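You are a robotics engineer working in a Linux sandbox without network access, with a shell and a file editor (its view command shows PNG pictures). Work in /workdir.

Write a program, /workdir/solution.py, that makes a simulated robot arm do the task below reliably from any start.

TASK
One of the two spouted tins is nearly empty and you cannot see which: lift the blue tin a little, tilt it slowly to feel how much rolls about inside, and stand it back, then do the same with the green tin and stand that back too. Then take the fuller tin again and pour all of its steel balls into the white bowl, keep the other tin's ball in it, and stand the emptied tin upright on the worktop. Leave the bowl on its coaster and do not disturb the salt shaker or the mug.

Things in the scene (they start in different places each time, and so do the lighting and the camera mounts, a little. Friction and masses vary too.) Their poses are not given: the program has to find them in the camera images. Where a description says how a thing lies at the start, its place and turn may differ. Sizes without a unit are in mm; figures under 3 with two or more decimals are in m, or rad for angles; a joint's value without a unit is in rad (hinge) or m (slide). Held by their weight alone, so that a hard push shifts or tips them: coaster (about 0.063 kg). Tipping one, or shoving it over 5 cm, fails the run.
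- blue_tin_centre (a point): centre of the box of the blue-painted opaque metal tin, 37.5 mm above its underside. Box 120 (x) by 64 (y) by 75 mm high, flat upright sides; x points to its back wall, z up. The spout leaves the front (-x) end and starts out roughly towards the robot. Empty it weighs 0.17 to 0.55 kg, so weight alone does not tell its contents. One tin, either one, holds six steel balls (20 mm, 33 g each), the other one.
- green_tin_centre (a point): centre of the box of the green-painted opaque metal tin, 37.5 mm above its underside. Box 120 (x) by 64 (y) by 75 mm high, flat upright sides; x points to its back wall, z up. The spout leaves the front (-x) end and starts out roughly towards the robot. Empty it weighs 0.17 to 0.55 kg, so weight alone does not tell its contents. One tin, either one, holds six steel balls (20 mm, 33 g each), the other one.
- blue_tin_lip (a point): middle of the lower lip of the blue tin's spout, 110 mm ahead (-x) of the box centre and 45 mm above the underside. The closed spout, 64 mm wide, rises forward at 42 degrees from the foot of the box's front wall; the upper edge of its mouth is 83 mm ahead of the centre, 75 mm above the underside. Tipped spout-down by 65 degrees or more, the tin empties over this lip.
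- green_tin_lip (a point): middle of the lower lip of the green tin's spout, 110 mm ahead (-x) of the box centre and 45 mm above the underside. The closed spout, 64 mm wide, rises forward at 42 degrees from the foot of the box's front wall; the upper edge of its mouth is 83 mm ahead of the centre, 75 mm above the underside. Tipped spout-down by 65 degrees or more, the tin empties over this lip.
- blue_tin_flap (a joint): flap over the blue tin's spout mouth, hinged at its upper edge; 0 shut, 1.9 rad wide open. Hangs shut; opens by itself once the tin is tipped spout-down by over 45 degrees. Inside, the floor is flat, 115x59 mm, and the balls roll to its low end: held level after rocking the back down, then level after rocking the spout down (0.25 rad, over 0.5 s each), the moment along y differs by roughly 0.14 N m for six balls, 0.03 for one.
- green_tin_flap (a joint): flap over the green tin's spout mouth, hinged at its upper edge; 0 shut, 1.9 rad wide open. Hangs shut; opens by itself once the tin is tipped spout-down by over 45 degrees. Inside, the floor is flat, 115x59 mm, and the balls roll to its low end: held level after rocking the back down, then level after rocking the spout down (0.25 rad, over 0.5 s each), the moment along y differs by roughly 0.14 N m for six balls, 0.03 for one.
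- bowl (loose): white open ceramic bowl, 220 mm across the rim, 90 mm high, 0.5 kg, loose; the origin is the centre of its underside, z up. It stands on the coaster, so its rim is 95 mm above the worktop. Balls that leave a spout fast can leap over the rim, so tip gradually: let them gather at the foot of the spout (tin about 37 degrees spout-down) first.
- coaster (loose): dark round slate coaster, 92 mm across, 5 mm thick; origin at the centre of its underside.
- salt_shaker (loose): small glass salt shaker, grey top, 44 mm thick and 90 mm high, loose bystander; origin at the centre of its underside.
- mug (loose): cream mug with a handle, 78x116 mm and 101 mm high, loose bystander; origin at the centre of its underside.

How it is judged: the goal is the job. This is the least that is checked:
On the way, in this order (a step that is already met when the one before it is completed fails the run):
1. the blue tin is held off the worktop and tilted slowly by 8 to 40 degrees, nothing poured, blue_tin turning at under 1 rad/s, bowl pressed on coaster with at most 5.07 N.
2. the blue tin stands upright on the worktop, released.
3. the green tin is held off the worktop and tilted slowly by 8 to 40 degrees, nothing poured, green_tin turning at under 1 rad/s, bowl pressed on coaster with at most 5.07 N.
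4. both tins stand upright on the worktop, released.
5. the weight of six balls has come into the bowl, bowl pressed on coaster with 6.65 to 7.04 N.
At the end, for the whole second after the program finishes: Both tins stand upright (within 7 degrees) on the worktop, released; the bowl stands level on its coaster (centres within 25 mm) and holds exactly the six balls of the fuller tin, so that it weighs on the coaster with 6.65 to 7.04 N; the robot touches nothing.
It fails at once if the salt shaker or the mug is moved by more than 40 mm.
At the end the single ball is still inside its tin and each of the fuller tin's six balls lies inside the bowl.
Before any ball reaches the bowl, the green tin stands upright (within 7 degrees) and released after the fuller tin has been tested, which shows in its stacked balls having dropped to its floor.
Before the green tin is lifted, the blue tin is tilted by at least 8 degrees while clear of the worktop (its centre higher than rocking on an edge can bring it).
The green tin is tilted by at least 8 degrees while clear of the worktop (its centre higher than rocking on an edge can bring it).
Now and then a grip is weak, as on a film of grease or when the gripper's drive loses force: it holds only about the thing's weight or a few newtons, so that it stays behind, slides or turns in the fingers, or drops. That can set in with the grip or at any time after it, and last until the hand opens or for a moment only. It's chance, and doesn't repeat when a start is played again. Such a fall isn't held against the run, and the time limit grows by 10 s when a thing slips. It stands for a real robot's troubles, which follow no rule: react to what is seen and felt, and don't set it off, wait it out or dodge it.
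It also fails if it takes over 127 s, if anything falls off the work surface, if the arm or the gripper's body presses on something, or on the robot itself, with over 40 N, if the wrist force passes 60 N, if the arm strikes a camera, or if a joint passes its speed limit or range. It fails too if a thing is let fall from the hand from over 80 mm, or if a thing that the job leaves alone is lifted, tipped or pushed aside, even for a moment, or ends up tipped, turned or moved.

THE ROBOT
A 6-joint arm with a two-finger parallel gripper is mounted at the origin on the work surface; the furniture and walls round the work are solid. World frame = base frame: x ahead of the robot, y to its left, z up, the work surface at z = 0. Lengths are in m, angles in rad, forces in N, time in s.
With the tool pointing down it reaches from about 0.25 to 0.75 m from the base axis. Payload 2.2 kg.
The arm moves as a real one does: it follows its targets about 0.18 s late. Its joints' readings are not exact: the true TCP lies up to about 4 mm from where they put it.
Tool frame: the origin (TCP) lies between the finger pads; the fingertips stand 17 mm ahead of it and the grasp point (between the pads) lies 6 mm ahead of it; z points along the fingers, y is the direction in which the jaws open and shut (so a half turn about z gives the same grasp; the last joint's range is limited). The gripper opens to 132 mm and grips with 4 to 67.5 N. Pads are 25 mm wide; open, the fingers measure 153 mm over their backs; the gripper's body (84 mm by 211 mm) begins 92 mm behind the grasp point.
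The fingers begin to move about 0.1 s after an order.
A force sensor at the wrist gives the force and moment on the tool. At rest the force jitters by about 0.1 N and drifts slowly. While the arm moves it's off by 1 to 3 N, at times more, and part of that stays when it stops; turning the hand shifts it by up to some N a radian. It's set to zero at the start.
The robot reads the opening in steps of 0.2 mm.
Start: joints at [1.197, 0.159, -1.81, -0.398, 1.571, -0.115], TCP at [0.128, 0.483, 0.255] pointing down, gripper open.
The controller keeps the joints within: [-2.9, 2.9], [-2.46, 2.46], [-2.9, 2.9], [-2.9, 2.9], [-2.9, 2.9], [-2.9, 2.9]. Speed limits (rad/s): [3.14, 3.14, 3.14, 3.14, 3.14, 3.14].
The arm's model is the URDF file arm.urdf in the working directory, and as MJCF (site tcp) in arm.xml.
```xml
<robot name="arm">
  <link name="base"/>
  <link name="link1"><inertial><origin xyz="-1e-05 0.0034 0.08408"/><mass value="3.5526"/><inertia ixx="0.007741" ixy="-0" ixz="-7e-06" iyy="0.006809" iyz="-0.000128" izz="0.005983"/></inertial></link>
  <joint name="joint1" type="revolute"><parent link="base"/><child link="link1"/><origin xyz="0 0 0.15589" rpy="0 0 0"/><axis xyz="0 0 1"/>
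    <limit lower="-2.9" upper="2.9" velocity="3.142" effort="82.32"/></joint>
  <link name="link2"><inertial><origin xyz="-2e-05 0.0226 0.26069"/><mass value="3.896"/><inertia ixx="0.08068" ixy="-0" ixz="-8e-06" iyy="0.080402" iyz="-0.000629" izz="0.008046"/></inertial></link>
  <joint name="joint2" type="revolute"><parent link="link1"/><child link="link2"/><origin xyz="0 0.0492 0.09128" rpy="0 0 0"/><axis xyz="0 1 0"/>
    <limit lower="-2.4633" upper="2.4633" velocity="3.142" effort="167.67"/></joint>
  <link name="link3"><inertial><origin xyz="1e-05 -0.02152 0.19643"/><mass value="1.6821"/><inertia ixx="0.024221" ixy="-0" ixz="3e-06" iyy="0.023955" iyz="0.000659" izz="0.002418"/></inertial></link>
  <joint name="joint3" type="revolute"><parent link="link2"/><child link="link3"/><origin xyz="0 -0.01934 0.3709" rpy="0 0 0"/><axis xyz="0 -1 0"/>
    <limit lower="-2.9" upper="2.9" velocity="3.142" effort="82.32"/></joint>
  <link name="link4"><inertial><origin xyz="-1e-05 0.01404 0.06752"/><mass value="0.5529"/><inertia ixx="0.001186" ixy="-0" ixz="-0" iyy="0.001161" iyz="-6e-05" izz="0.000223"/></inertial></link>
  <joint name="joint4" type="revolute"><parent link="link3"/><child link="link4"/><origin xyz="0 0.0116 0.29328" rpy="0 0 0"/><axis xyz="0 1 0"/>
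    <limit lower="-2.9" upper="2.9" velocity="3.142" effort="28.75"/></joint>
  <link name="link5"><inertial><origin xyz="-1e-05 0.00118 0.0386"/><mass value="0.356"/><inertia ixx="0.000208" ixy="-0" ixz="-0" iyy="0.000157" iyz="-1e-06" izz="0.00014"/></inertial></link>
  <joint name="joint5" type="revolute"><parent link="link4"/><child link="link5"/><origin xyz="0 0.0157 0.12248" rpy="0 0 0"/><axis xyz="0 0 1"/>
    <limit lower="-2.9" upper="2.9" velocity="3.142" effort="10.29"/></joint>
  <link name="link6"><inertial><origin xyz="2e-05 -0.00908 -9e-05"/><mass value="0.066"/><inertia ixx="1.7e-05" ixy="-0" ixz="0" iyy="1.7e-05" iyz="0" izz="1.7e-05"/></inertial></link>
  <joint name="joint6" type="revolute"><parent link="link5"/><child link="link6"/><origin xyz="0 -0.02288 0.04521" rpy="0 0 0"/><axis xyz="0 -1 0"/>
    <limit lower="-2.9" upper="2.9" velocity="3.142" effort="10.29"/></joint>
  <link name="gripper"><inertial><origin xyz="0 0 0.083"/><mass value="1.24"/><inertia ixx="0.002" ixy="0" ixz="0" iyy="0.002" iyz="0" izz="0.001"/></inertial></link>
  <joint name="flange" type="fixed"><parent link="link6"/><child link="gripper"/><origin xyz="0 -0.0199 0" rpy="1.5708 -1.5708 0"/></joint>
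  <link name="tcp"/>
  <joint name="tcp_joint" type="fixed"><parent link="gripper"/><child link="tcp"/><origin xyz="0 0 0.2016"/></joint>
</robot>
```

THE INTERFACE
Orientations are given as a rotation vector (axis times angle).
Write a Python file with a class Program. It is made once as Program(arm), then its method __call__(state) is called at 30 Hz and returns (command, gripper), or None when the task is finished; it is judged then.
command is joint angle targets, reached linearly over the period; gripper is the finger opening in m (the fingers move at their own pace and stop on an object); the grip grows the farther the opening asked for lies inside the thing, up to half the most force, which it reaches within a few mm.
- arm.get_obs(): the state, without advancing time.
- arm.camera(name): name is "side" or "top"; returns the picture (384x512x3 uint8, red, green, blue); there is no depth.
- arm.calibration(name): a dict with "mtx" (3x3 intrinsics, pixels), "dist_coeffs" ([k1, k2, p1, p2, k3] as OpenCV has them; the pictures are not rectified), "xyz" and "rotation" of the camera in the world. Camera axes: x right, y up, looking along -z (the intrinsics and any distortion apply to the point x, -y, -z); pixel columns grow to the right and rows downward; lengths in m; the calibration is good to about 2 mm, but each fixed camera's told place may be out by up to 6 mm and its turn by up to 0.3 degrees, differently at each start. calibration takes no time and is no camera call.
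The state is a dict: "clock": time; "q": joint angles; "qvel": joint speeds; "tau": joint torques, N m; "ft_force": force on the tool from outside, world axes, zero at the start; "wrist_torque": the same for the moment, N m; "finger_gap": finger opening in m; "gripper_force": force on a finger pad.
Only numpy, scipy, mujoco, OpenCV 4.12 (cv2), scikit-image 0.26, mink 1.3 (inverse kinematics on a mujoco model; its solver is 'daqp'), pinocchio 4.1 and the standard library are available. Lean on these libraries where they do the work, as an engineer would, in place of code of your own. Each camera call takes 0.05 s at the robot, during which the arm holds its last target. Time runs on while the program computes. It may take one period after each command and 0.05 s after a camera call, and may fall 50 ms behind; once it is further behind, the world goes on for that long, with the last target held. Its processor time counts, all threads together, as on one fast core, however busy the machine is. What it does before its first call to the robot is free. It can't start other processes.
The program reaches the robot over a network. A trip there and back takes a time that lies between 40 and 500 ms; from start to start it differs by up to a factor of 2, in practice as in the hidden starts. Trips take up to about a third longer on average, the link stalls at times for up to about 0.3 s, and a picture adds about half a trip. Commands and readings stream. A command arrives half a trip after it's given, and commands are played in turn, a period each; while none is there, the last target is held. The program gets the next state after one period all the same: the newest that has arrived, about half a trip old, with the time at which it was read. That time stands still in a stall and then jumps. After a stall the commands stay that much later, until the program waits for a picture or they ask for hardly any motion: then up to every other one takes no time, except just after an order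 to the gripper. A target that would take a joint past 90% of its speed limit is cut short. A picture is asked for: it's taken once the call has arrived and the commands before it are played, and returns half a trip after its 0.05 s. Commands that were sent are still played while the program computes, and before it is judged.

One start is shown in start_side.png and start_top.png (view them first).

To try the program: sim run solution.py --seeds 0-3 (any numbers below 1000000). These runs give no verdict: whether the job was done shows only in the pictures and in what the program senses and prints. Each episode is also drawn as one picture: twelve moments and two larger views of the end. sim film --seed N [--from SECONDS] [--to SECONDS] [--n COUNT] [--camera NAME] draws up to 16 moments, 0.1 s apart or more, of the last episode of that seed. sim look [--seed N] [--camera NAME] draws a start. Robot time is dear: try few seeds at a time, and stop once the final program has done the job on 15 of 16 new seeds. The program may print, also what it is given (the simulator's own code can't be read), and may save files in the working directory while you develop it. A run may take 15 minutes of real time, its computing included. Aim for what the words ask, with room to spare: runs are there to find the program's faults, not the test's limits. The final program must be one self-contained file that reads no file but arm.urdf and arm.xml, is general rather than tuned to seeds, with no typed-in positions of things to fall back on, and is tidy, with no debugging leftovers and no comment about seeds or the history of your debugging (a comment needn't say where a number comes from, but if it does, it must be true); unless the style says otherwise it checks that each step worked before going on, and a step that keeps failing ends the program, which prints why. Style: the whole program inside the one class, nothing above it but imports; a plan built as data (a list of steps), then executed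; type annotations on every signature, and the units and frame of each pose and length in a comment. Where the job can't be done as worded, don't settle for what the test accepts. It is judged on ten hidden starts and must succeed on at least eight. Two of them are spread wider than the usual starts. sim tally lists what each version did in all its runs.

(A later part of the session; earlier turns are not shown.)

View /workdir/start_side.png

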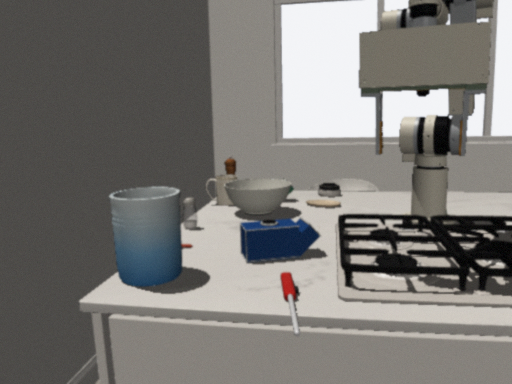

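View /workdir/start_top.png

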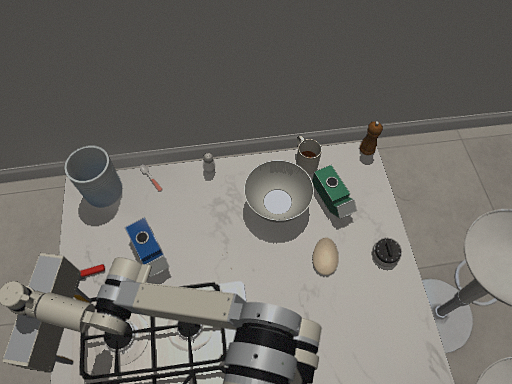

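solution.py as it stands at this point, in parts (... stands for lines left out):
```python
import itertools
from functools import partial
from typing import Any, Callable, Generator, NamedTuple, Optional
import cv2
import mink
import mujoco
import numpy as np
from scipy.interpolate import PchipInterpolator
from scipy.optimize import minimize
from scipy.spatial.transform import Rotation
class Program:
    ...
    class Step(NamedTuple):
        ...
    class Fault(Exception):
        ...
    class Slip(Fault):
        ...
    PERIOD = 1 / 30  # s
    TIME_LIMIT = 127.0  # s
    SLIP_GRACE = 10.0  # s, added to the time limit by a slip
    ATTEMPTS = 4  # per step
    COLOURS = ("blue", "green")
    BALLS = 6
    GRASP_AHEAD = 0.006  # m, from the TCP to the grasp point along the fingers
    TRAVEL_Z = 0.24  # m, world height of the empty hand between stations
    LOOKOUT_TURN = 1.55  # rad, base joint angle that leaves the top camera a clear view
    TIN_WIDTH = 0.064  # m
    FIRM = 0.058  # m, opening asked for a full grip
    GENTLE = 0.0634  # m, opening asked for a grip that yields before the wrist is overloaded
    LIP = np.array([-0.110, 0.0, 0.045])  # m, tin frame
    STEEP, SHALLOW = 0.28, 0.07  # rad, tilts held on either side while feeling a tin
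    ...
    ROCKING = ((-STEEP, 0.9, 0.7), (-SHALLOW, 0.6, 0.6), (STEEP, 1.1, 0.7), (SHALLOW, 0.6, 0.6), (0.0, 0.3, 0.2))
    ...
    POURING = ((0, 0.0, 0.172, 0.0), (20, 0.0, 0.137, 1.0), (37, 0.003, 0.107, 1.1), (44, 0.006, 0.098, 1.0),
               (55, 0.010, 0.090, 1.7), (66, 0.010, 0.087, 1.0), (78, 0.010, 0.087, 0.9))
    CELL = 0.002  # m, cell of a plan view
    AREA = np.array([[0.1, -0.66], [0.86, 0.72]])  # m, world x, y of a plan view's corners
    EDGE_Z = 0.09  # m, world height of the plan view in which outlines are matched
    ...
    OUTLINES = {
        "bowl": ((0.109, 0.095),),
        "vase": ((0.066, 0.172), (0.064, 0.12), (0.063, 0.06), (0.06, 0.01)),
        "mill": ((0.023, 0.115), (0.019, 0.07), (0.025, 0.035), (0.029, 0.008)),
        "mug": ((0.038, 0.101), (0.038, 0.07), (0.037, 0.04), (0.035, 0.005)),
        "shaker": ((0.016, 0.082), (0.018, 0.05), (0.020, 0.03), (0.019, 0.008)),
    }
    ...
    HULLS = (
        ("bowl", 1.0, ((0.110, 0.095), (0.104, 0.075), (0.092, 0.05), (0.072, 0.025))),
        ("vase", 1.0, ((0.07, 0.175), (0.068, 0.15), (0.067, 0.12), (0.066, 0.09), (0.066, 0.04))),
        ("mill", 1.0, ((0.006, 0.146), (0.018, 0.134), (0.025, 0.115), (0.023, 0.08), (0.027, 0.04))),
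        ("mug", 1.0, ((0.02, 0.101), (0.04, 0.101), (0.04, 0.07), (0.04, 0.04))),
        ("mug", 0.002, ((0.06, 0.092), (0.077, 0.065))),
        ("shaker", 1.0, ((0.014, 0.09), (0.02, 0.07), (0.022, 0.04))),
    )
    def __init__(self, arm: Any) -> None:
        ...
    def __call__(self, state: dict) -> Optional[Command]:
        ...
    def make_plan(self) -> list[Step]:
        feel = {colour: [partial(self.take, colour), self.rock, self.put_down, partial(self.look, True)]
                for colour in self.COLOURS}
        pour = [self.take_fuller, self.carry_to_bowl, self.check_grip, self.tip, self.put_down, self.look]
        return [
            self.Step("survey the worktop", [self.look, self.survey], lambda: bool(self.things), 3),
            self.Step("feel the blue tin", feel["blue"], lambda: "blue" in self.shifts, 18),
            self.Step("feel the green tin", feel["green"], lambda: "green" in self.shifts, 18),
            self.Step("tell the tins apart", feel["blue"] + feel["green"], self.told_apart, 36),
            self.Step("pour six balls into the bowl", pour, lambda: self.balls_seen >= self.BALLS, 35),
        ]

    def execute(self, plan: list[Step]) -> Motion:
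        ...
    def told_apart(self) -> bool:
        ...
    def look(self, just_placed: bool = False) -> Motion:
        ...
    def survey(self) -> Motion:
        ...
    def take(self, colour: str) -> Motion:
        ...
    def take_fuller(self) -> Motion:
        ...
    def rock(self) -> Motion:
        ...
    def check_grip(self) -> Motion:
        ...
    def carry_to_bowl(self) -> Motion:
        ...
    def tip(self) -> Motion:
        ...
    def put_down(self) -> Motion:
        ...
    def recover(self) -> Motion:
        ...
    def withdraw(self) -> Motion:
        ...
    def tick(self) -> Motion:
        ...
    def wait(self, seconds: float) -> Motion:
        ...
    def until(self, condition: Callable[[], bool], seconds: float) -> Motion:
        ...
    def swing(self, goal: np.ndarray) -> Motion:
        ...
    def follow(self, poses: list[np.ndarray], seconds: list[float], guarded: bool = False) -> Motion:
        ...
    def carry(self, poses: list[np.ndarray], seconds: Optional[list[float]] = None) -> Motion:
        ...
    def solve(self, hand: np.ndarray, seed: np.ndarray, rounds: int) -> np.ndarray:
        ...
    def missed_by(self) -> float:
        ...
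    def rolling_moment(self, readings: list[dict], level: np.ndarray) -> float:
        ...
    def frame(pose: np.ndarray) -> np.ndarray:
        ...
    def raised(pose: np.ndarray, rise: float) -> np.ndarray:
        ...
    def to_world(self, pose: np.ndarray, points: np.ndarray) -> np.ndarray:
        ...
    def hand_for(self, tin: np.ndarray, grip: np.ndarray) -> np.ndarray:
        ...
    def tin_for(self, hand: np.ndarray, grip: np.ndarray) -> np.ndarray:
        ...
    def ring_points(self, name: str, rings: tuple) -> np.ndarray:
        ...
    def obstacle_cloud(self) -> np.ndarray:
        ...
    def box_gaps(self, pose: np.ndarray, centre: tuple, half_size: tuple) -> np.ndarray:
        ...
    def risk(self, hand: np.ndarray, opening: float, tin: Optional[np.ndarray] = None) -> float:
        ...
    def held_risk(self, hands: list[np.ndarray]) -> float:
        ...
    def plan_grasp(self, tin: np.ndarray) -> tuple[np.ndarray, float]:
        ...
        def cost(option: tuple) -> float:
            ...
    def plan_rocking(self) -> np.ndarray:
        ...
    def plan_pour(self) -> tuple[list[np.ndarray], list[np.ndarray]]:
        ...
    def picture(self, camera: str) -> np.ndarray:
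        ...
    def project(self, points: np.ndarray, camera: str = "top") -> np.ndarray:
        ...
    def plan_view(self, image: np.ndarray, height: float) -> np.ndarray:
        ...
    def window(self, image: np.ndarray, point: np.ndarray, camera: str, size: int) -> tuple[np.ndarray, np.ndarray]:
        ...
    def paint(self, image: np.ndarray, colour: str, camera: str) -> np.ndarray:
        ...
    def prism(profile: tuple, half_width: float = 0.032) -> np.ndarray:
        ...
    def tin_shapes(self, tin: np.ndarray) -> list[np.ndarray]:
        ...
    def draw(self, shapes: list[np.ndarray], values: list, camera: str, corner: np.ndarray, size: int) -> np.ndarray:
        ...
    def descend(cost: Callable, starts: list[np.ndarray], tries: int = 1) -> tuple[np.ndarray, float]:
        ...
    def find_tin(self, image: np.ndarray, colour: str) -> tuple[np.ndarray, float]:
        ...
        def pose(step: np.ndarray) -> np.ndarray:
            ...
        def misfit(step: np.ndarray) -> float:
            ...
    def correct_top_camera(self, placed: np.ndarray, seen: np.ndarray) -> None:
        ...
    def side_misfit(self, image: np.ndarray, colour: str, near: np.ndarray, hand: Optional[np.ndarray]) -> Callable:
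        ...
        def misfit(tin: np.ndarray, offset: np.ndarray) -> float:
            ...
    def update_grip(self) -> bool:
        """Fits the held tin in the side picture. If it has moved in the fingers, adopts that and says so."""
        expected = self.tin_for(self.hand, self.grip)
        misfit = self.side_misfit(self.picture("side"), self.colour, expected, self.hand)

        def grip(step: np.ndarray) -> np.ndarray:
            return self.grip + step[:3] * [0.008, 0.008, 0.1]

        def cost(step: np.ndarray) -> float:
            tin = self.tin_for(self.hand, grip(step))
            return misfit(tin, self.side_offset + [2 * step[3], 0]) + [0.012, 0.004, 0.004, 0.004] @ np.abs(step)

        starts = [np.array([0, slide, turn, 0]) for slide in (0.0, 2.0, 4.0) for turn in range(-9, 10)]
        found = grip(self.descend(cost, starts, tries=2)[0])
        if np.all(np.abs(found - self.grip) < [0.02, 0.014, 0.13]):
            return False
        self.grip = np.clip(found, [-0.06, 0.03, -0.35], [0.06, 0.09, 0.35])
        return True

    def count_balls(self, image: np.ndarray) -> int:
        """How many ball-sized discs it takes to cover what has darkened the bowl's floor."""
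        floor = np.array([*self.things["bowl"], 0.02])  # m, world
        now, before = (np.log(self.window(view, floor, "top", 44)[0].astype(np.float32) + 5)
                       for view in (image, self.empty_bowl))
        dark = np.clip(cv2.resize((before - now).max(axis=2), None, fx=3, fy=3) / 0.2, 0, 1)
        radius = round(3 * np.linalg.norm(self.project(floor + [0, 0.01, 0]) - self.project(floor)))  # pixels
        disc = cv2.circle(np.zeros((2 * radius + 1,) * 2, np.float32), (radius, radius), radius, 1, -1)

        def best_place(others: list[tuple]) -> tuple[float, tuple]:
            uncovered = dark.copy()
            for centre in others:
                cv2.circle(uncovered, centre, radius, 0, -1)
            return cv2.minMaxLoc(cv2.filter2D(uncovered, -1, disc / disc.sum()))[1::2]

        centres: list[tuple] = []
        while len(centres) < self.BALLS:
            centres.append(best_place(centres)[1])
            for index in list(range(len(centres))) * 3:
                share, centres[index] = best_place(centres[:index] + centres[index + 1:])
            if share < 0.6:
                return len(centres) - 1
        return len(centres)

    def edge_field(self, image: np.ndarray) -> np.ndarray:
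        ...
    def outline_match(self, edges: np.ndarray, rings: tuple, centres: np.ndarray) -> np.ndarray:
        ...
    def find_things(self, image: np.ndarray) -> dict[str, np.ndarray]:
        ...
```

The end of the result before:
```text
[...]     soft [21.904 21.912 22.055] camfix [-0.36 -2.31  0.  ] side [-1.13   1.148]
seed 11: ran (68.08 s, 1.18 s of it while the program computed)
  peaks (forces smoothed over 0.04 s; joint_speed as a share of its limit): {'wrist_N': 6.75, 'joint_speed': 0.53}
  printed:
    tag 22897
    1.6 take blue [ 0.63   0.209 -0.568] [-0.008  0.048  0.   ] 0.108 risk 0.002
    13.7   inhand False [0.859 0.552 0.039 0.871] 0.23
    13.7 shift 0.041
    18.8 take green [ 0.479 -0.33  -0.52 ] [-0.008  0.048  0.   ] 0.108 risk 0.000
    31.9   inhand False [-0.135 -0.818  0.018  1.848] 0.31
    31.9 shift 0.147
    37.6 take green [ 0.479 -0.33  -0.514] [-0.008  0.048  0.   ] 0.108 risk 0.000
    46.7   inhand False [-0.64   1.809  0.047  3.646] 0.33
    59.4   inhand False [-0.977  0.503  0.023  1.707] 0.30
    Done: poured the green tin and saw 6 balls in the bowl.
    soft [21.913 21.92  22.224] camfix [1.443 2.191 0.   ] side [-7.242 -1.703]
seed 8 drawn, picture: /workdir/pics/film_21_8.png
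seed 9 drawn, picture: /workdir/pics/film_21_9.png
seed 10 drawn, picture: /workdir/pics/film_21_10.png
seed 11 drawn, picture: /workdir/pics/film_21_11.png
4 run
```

```bash
cd /workdir/dev; python3 plot.py 43361 4 38; cp a.png a1.png; cp b.png b1.png; python3 plot.py 05959 22 56
```

View /workdir/dev/a1.png

View /workdir/dev/a.png

View /workdir/dev/b.png

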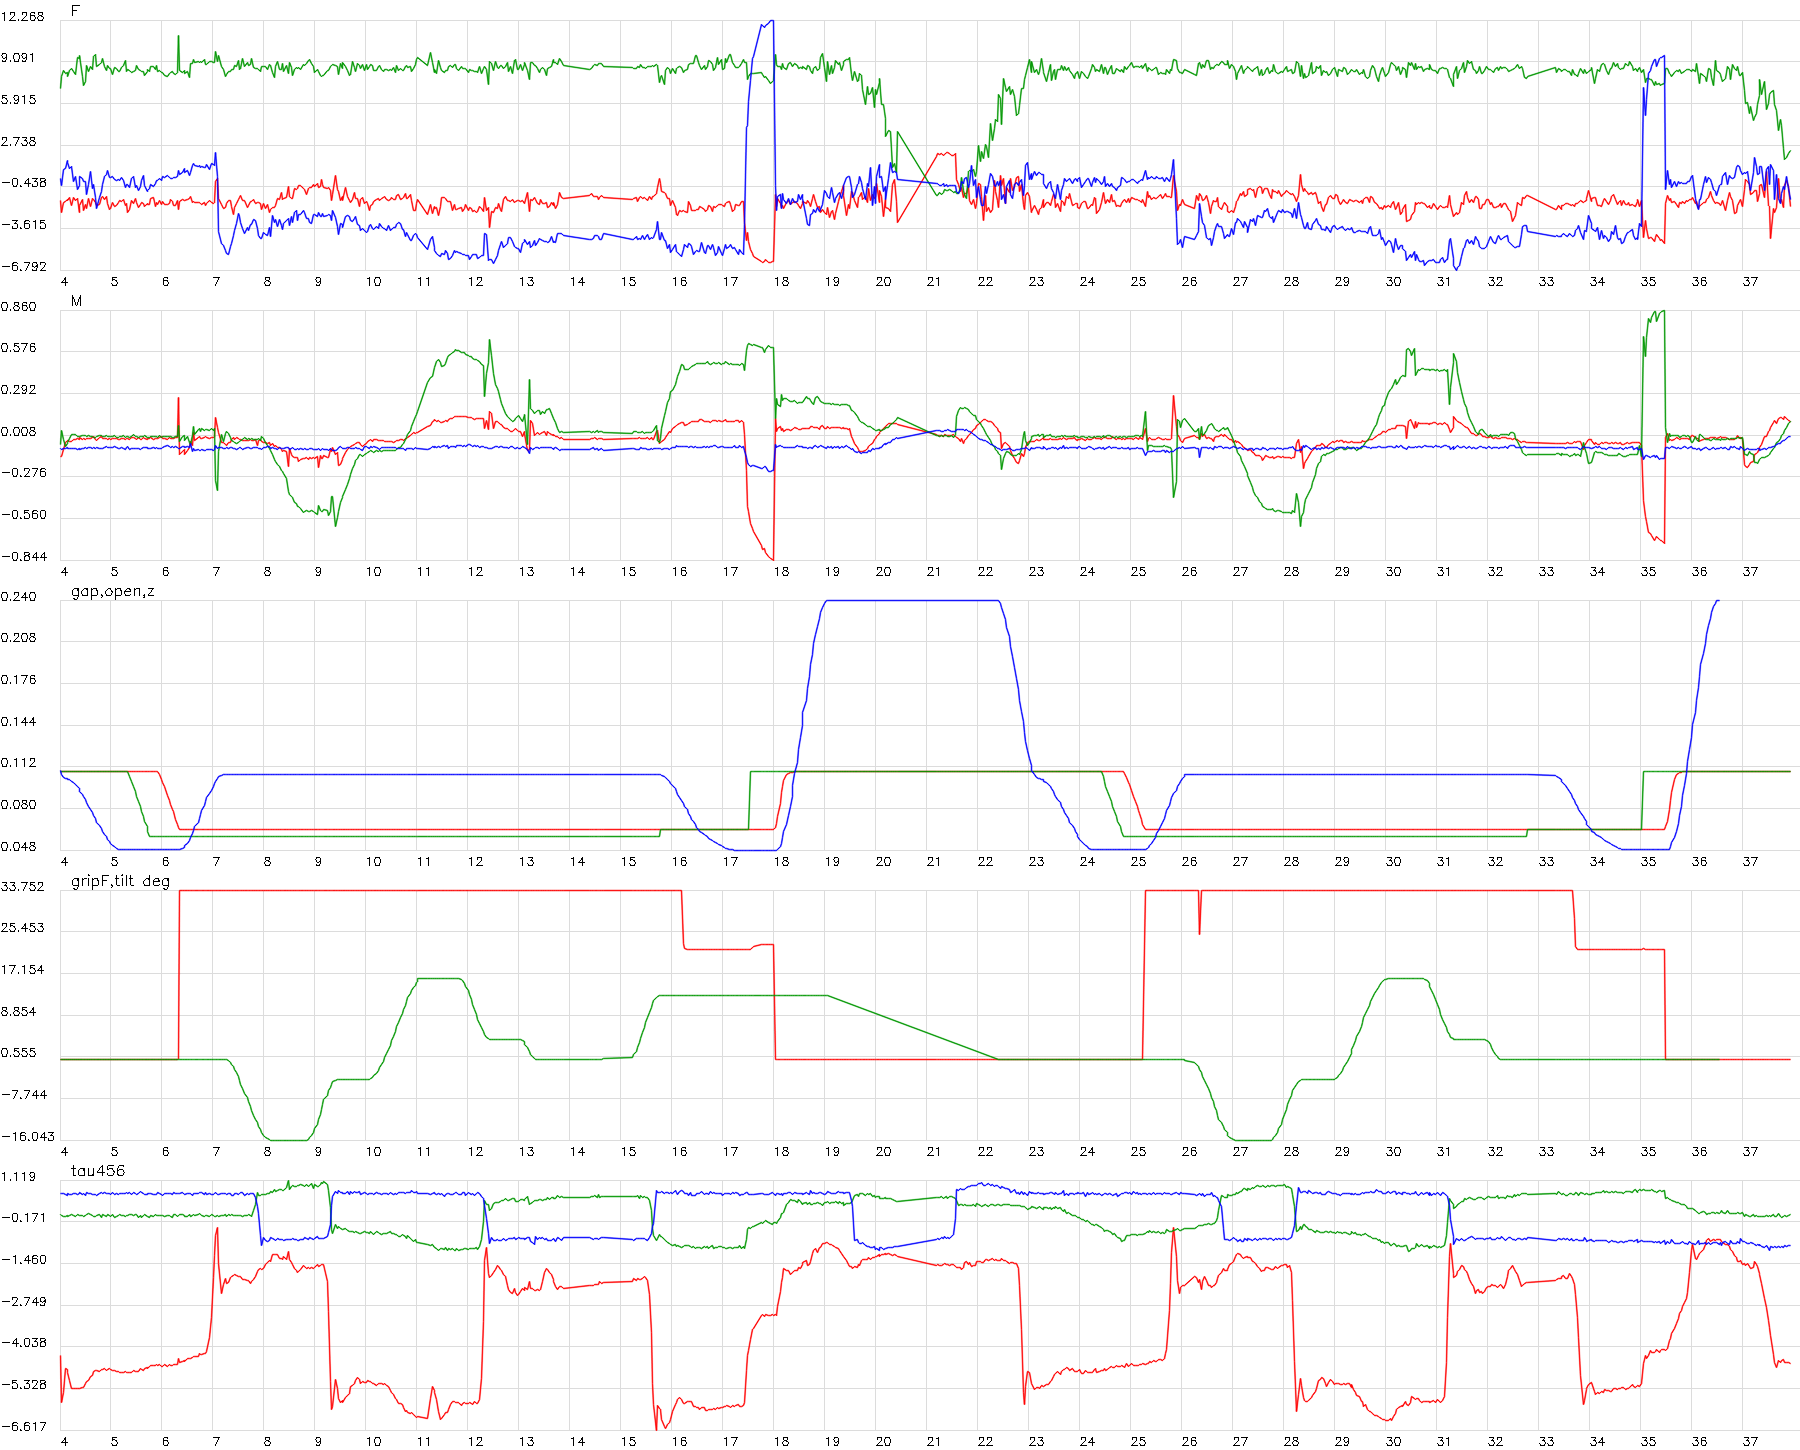

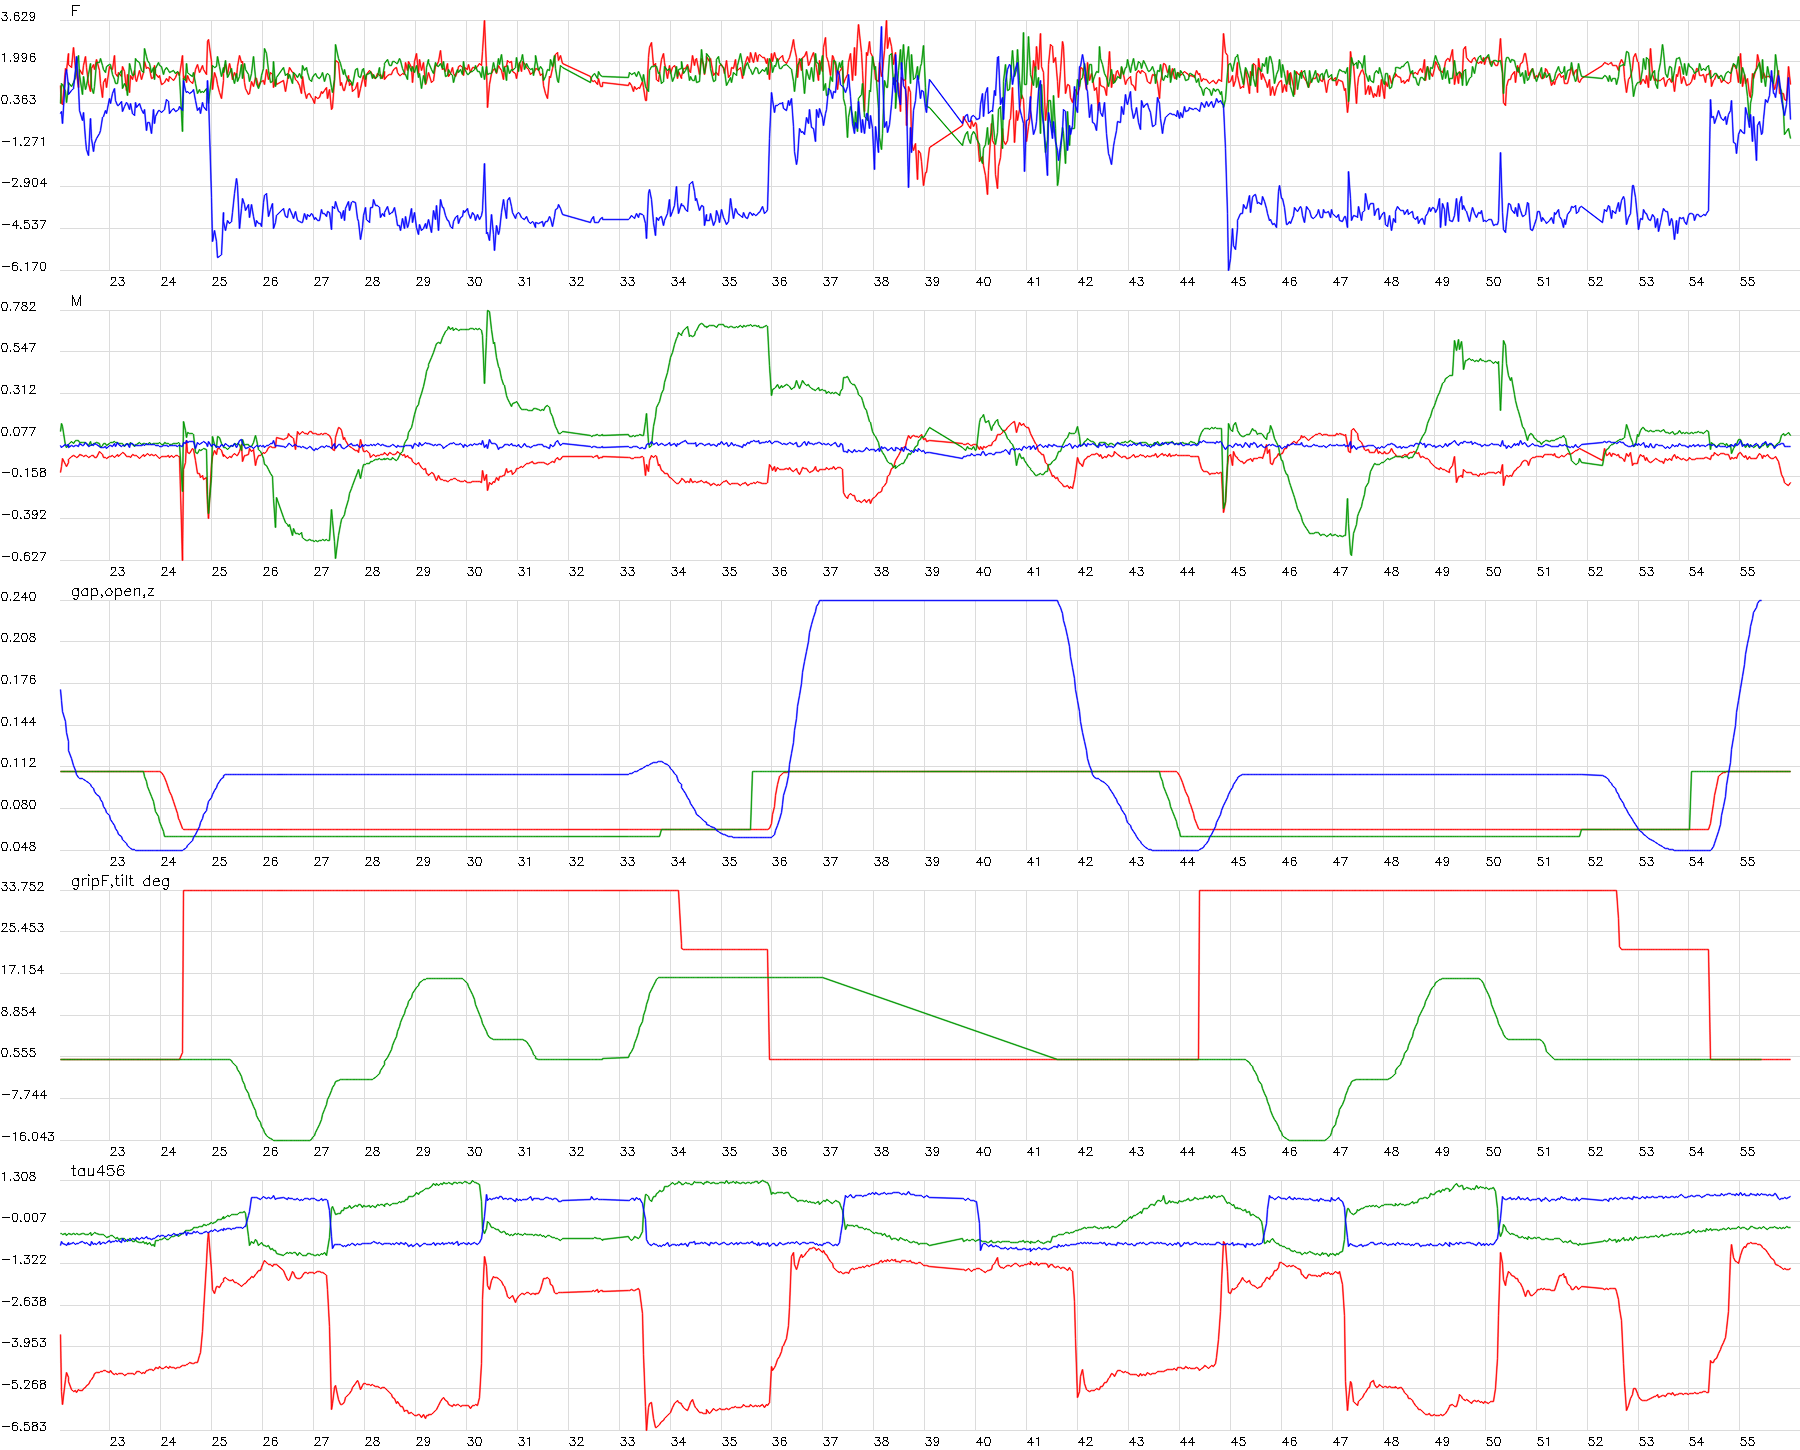

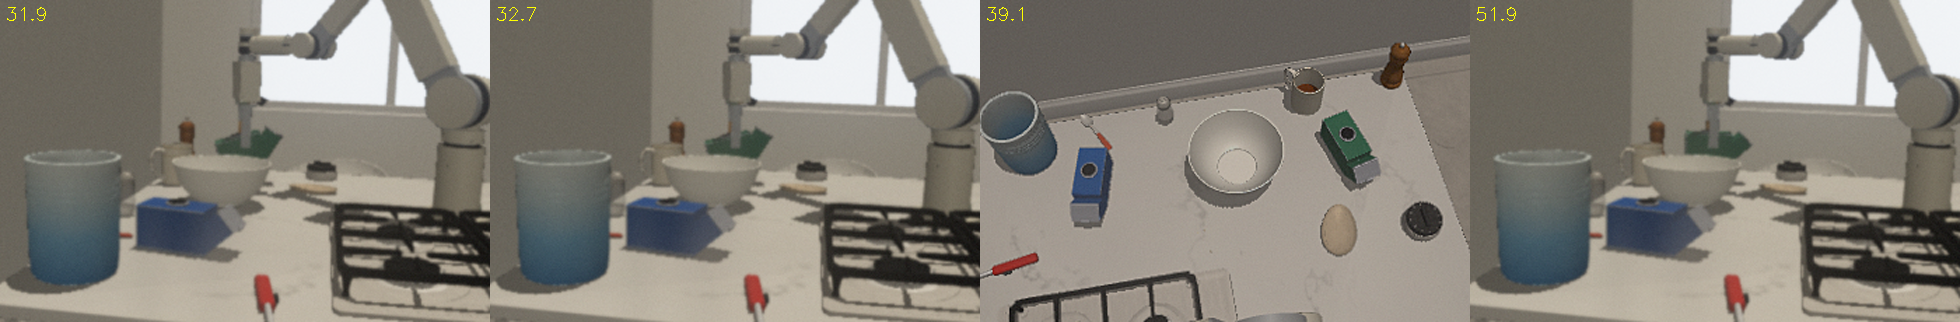

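```bash
cd /workdir; cat > dev/b2.py <<'E'
import pickle,numpy as np,cv2,glob,sys,time,itertools
sys.path.insert(0,'.')
from solution import Program
class Arm:
    def __init__(s,c): s.c=c
    def get_obs(s): return dict(clock=0,q=np.zeros(6))
    def calibration(s,n): return s.c[n]
D=[]
for f in sorted(glob.glob('dev/log_*.pkl')):
    d=pickle.load(open(f,'rb')); p=Program(Arm(d['cal'])); P=[x for x in d['pics'] if x['cam']=='top' and x['pose'] is None]
    floor=np.array([*P[-1]['things']['bowl'],.02]); now,before=(np.log(p.window(v,floor,'top',44)[0].astype(np.float32)+5) for v in (P[-1]['im'],P[0]['im'])); D.append(before-now)
for sat,clear in itertools.product((.2,.3),(9,10,11)):
  print(sat,clear)
  for df in D:
    dark=np.clip(cv2.resize((df-np.median(df,axis=(0,1))).max(2),None,fx=3,fy=3)/sat,0,1); radius=9
    disc=cv2.circle(np.zeros((19,19),np.float32),(9,9),9,1,-1)
    def bp(o):
        u=dark.copy()
        for c in o: cv2.circle(u,c,clear,0,-1)
        return cv2.minMaxLoc(cv2.filter2D(u,-1,disc/disc.sum()))[1::2]
    C=[];S=[]
    while len(C)<7:
        C.append(bp(C)[1]); sh={}
        for i in list(range(len(C)))*3: sh[i],C[i]=bp(C[:i]+C[i+1:])
        S.append(min(sh.values()))
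    print('  %.2f/%.2f'%(S[5],S[6]),end='')
  print()
E
python3 dev/b2.py
```

```text
0.2 9
  0.97/0.32  0.80/0.79  0.96/0.41  0.94/0.64  0.86/0.61  0.84/0.57  0.95/0.54  0.84/0.55  0.86/0.31  0.99/0.82  0.84/0.45  0.96/0.60
0.2 10
  0.97/0.32  0.78/0.74  0.94/0.41  0.94/0.57  0.85/0.32  0.84/0.54  0.95/0.54  0.82/0.55  0.86/0.31  0.97/0.62  0.84/0.45  0.96/0.42
0.2 11
  0.95/0.32  0.79/0.77  0.92/0.41  0.93/0.50  0.83/0.32  0.83/0.28  0.95/0.54  0.81/0.55  0.83/0.31  0.94/0.57  0.83/0.45  0.96/0.37
0.3 9
  0.93/0.43  0.72/0.70  0.92/0.32  0.92/0.57  0.81/0.49  0.76/0.55  0.91/0.70  0.80/0.39  0.80/0.40  0.96/0.70  0.79/0.36  0.93/0.54
0.3 10
  0.91/0.22  0.68/0.67  0.85/0.32  0.90/0.50  0.80/0.24  0.75/0.46  0.91/0.42  0.77/0.39  0.78/0.31  0.95/0.56  0.78/0.36  0.93/0.52
0.3 11
  0.91/0.22  0.69/0.60  0.85/0.32  0.89/0.45  0.76/0.24  0.73/0.35  0.91/0.42  0.76/0.39  0.78/0.22  0.93/0.45  0.76/0.36  0.93/0.35
```

```bash
cd /workdir; python3 - <<'E'
s=open('solution.py').read()
s=s.replace('''        dark = np.clip(cv2.resize((before - now).max(axis=2), None, fx=3, fy=3) / 0.2, 0, 1)
''','''        fall = before - now - np.median(before - now, axis=(0, 1))
        dark = np.clip(cv2.resize(fall.max(axis=2), None, fx=3, fy=3) / 0.2, 0, 1)
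''')
s=s.replace("cv2.circle(uncovered, centre, radius, 0, -1)","cv2.circle(uncovered, centre, radius + 2, 0, -1)")
s=s.replace('''            for index in list(range(len(centres))) * 3:
                share, centres[index] = best_place(centres[:index] + centres[index + 1:])
            if share < 0.6:
''','''            shares = np.zeros(len(centres))
            for index in list(range(len(centres))) * 3:
                shares[index], centres[index] = best_place(centres[:index] + centres[index + 1:])
            if shares.min() < 0.62:
''')
s=s.replace('''[self.take_fuller, self.carry_to_bowl, self.check_grip, self.tip, self.put_down, self.look]''','''[self.take_fuller, self.check_grip, self.carry_to_bowl, self.check_grip, self.tip,
                self.put_down, self.look]''')
s=s.replace('''        if np.all(np.abs(found - self.grip) < [0.02, 0.014, 0.13]):
            return False
''','''        if np.all(np.abs(found - self.grip) < [0.02, 0.014, 0.13]):
            self.grip[1] = max(self.grip[1], found[1] - 0.004)  # allow for any sag beyond the fit's error
            return False
''')
s=s.replace("lambda: self.balls_seen >= self.BALLS, 35)","lambda: self.balls_seen >= self.BALLS, 32)")
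open('solution.py','w').write(s)
E
cat > dev/inj.txt <<'E'
    INJ=None
    def tip(self):
        self.phase=('tip',self.n); yield from super().tip()
    def rock(self):
        self.phase=('rock'+self.colour,self.n); yield from super().rock()
    def carry_to_bowl(self):
        self.phase=('carry',self.n); yield from super().carry_to_bowl()
    def put_down(self):
        self.phase=('back' if len(self.route)>1 else 'down',self.n); yield from super().put_down()
    def carry(self,poses,seconds=None):
        if seconds==[0.9]: self.phase=('lift'+self.colour,self.n)
        yield from super().carry(poses,seconds)
    n=0; phase=('',0); active=None
    def inject(self,r):
        self.n+=1
        if self.INJ is None: self.INJ=list(PLAN[int(self.tag)%1 if 0 else self.tag])
        if self.active is None and self.INJ and self.phase[0]==self.INJ[0][0] and self.n-self.phase[1]==int(self.INJ[0][1]*30)+1:
            _,_,o,d=self.INJ.pop(0); self.active=(o,self.n+d*30); self.note('INJECT',self.phase[0],o,d)
        if self.active:
            if self.n>self.active[1] or r[1]>0.07: self.active=None
            else: return r[0],self.active[0]
        return r
E
(cat solution.py; cat <<'E'

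PLAN={'35450':[('liftblue',0,0.0645,0.9),('rockgreen',3.9,0.0645,0.6)],
 '82947':[('carry',1.3,0.0645,0.6)],
 '76269':[('tip',3.0,0.0645,0.6)],
 '32077':[('tip',4.5,0.0645,0.07),('back',3.8,0.0645,0.6)]}
E
cat dev/wrap.txt dev/inj.txt) > dev/injected.py; sim run dev/injected.py --seeds 2-5
```

```text
seed 2: ran (96.15 s, 1.82 s of it while the program computed)
  peaks (forces smoothed over 0.04 s; joint_speed as a share of its limit): {'wrist_N': 16.6, 'joint_speed': 0.54}
  printed:
    tag 35450
    1.4 take blue [ 0.637  0.176 -0.447] [-0.02   0.048  0.   ] 0.098 risk 0.028
    6.0 INJECT liftblue 0.0645 0.9
    Trying to feel the blue tin: the grip went weak.
    6.3 RECOVER [ 0.619  0.185  0.069 -0.447  0.   ] 0.064236 0.000358997676812578
    6.6   inhand True [-0.244 21.591 -0.006 -0.865] 0.12
    12.2 take blue [ 0.642  0.183 -0.44 ] [-0.032  0.048  0.   ] 0.098 risk 0.018
    24.5   inhand False [-0.285 -0.324  0.001 -1.011] 0.11
    24.5 shift 0.040
    29.5 take green [ 0.545 -0.391 -0.49 ] [-0.008  0.048  0.   ] 0.108 risk 0.000
    39.8 INJECT rockgreen 0.0645 0.6
    Trying to feel the green tin: the grip went weak.
    40.2 RECOVER [ 0.538 -0.387  0.106 -0.49   0.28 ] 0.064024 0.0
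    40.5   inhand True [-2.218 65.085  0.227 -6.649] 0.26
    46.7 take green [ 0.574 -0.395 -0.555] [-0.008  0.048  0.   ] 0.108 risk 0.000
    59.6   inhand False [-0.925  0.578  0.05  -0.091] 0.24
    59.6 shift 0.186
    65.3 take green [ 0.576 -0.396 -0.55 ] [-0.008  0.048  0.   ] 0.108 risk 0.000
    71.9   inhand False [-0.615 -0.31   0.023 -0.106] 0.25
    75.1   inhand False [-3.427  2.735  0.034 -1.525] 0.34
    87.8   inhand False [-0.082 -0.013  0.001  0.018] 0.23
    Done: poured the green tin and saw 6 balls in the bowl.
    soft [ 0.     0.    21.921] camfix [-1.25  -3.281  0.   ] side [-0.157  2.072]
seed 3: ran (87.51 s, 2.09 s of it while the program computed)
  peaks (forces smoothed over 0.04 s; joint_speed as a share of its limit): {'wrist_N': 8.05, 'joint_speed': 0.54}
  printed:
    tag 82947
    1.6 take blue [ 0.563 -0.38   0.4  ] [-0.008  0.048  0.   ] 0.108 risk 0.000
    14.6   inhand False [ 1.055 -0.876 -0.006  0.818] 0.05
    14.6 shift 0.160
    20.5 take green [0.505 0.311 0.192] [-0.008  0.048  0.   ] 0.108 risk 0.000
    33.0   inhand False [-0.122 -1.984 -0.011 -0.003] 0.12
    33.0 shift 0.036
    38.1 take blue [ 0.564 -0.384  0.421] [-0.008  0.048  0.   ] 0.108 risk 0.000
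    45.1   inhand False [ 0.037 -0.344 -0.009  1.094] 0.05
    47.1 INJECT carry 0.0645 0.6
    Trying to pour six balls into the bowl: the grip went weak.
    47.6 RECOVER [ 0.606 -0.144  0.175 -0.311  0.   ] 0.064236 7.024562135338783
    47.9   inhand True [233.274  -4.339  -2.29   42.113] 0.95
    52.4   inhand True [ 99.262  76.248  -0.397 -33.654] 0.84
    60.0 take blue [ 0.624 -0.249 -0.496] [-0.008  0.048  0.   ] 0.108 risk 0.839
    Trying to pour six balls into the bowl: the fingers did not close on the tin's flat sides.
    65.4 RECOVER [ 0.617 -0.245  0.048 -0.496  0.   ] 0.073988 33.73361158319845
    68.3 take blue [ 0.621 -0.254 -0.493] [-0.008  0.048  0.   ] 0.084 risk 0.666
    Trying to pour six balls into the bowl: the fingers did not close on the tin's flat sides.
    73.7 RECOVER [ 0.614 -0.25   0.048 -0.493  0.   ] 0.073988 26.26042999598667
    76.6 take blue [ 0.619 -0.259 -0.481] [-0.008  0.048  0.   ] 0.09 risk 0.575
    Trying to pour six balls into the bowl: the fingers did not close on the tin's flat sides.
    82.1 RECOVER [ 0.612 -0.256  0.048 -0.481  0.   ] 0.073988 30.143033504996808
    Stopping: could not pour six balls into the bowl: 4 attempts failed; in the last, the fingers did not close on the tin's flat sides.
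    soft [ 0.     0.    21.915] camfix [-1.561  1.891  0.   ] side [-0.533 -2.208]
seed 4: ran (63.98 s, 1.13 s of it while the program computed)
  peaks (forces smoothed over 0.04 s; joint_speed as a share of its limit): {'wrist_N': 8.47, 'joint_speed': 0.54}
  printed:
    tag 76269
    1.5 take blue [ 0.546  0.293 -0.258] [-0.008  0.048  0.   ] 0.108 risk 0.000
    13.7   inhand False [ 0.137 -2.151  0.     0.007] 0.10
    13.7 shift 0.047
    18.7 take green [ 0.513 -0.309 -0.202] [-0.008  0.048  0.   ] 0.108 risk 0.000
    31.7   inhand False [ 0.018  0.902 -0.001  0.039] 0.10
    31.7 shift 0.157
    37.3 take green [ 0.514 -0.309 -0.218] [-0.008  0.048  0.   ] 0.108 risk 0.000
    44.2   inhand False [ 0.249  1.907 -0.01   0.114] 0.17
    47.2   inhand False [-0.09   0.457  0.001  2.67 ] 0.46
    50.7 INJECT tip 0.0645 0.6
    Trying to pour six balls into the bowl: the grip went weak.
    51.1 RECOVER [ 0.529 -0.145  0.171 -1.444  0.801] 0.064024 5.2847182005643845
    51.4   inhand False [0. 0. 0. 0.] 0.96
    55.4   inhand False [ 0.007  0.043 -0.002 -0.014] 1.06
    Done: poured the green tin and saw 6 balls in the bowl.
    soft [ 0.     0.    22.047] camfix [-0.029 -0.85   0.   ] side [-3.895  1.122]
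seed 5: ran (66.21 s, 1.15 s of it while the program computed)
  peaks (forces smoothed over 0.04 s; joint_speed as a share of its limit): {'wrist_N': 22.99, 'joint_speed': 0.54}
  printed:
    tag 32077
    1.5 take blue [ 0.503 -0.335  0.104] [-0.008  0.048  0.   ] 0.108 risk 0.000
    14.3   inhand False [-0.316  2.598 -0.007 -0.772] 0.04
    14.3 shift 0.172
    20.1 take green [ 0.466  0.299 -0.009] [-0.008  0.048  0.   ] 0.108 risk 0.000
    32.3   inhand False [ 0.049 -1.959  0.005  0.228] 0.10
    32.3 shift 0.029
    37.2 take blue [ 0.506 -0.335  0.11 ] [-0.008  0.048  0.   ] 0.108 risk 0.000
    44.2   inhand False [-0.371  1.689  0.004 -0.248] 0.04
    47.5   inhand False [-0.116  1.225  0.014  0.248] 0.52
    52.5 INJECT tip 0.0645 0.07
    Trying to pour six balls into the bowl: the grip went weak.
    52.9 RECOVER [ 0.5   -0.008  0.176 -1.2    0.981] 0.064236 0.0019411062385188416
    53.2   inhand True [ 0.044 70.378  0.166  3.611] 0.28
    57.5 INJECT back 0.0645 0.6
    57.6   inhand True [-0.02  -8.635 -0.174  9.574] 0.08
    Done: poured the blue tin and saw 6 balls in the bowl.
    soft [ 0.     0.    21.914] camfix [-0.223  1.764  0.   ] side [-0.489 -0.4  ]
seed 2 drawn, picture: /workdir/pics/film_25_2.png
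seed 3 drawn, picture: /workdir/pics/film_25_3.png
seed 4 drawn, picture: /workdir/pics/film_25_4.png
seed 5 drawn, picture: /workdir/pics/film_25_5.png
4 run
```

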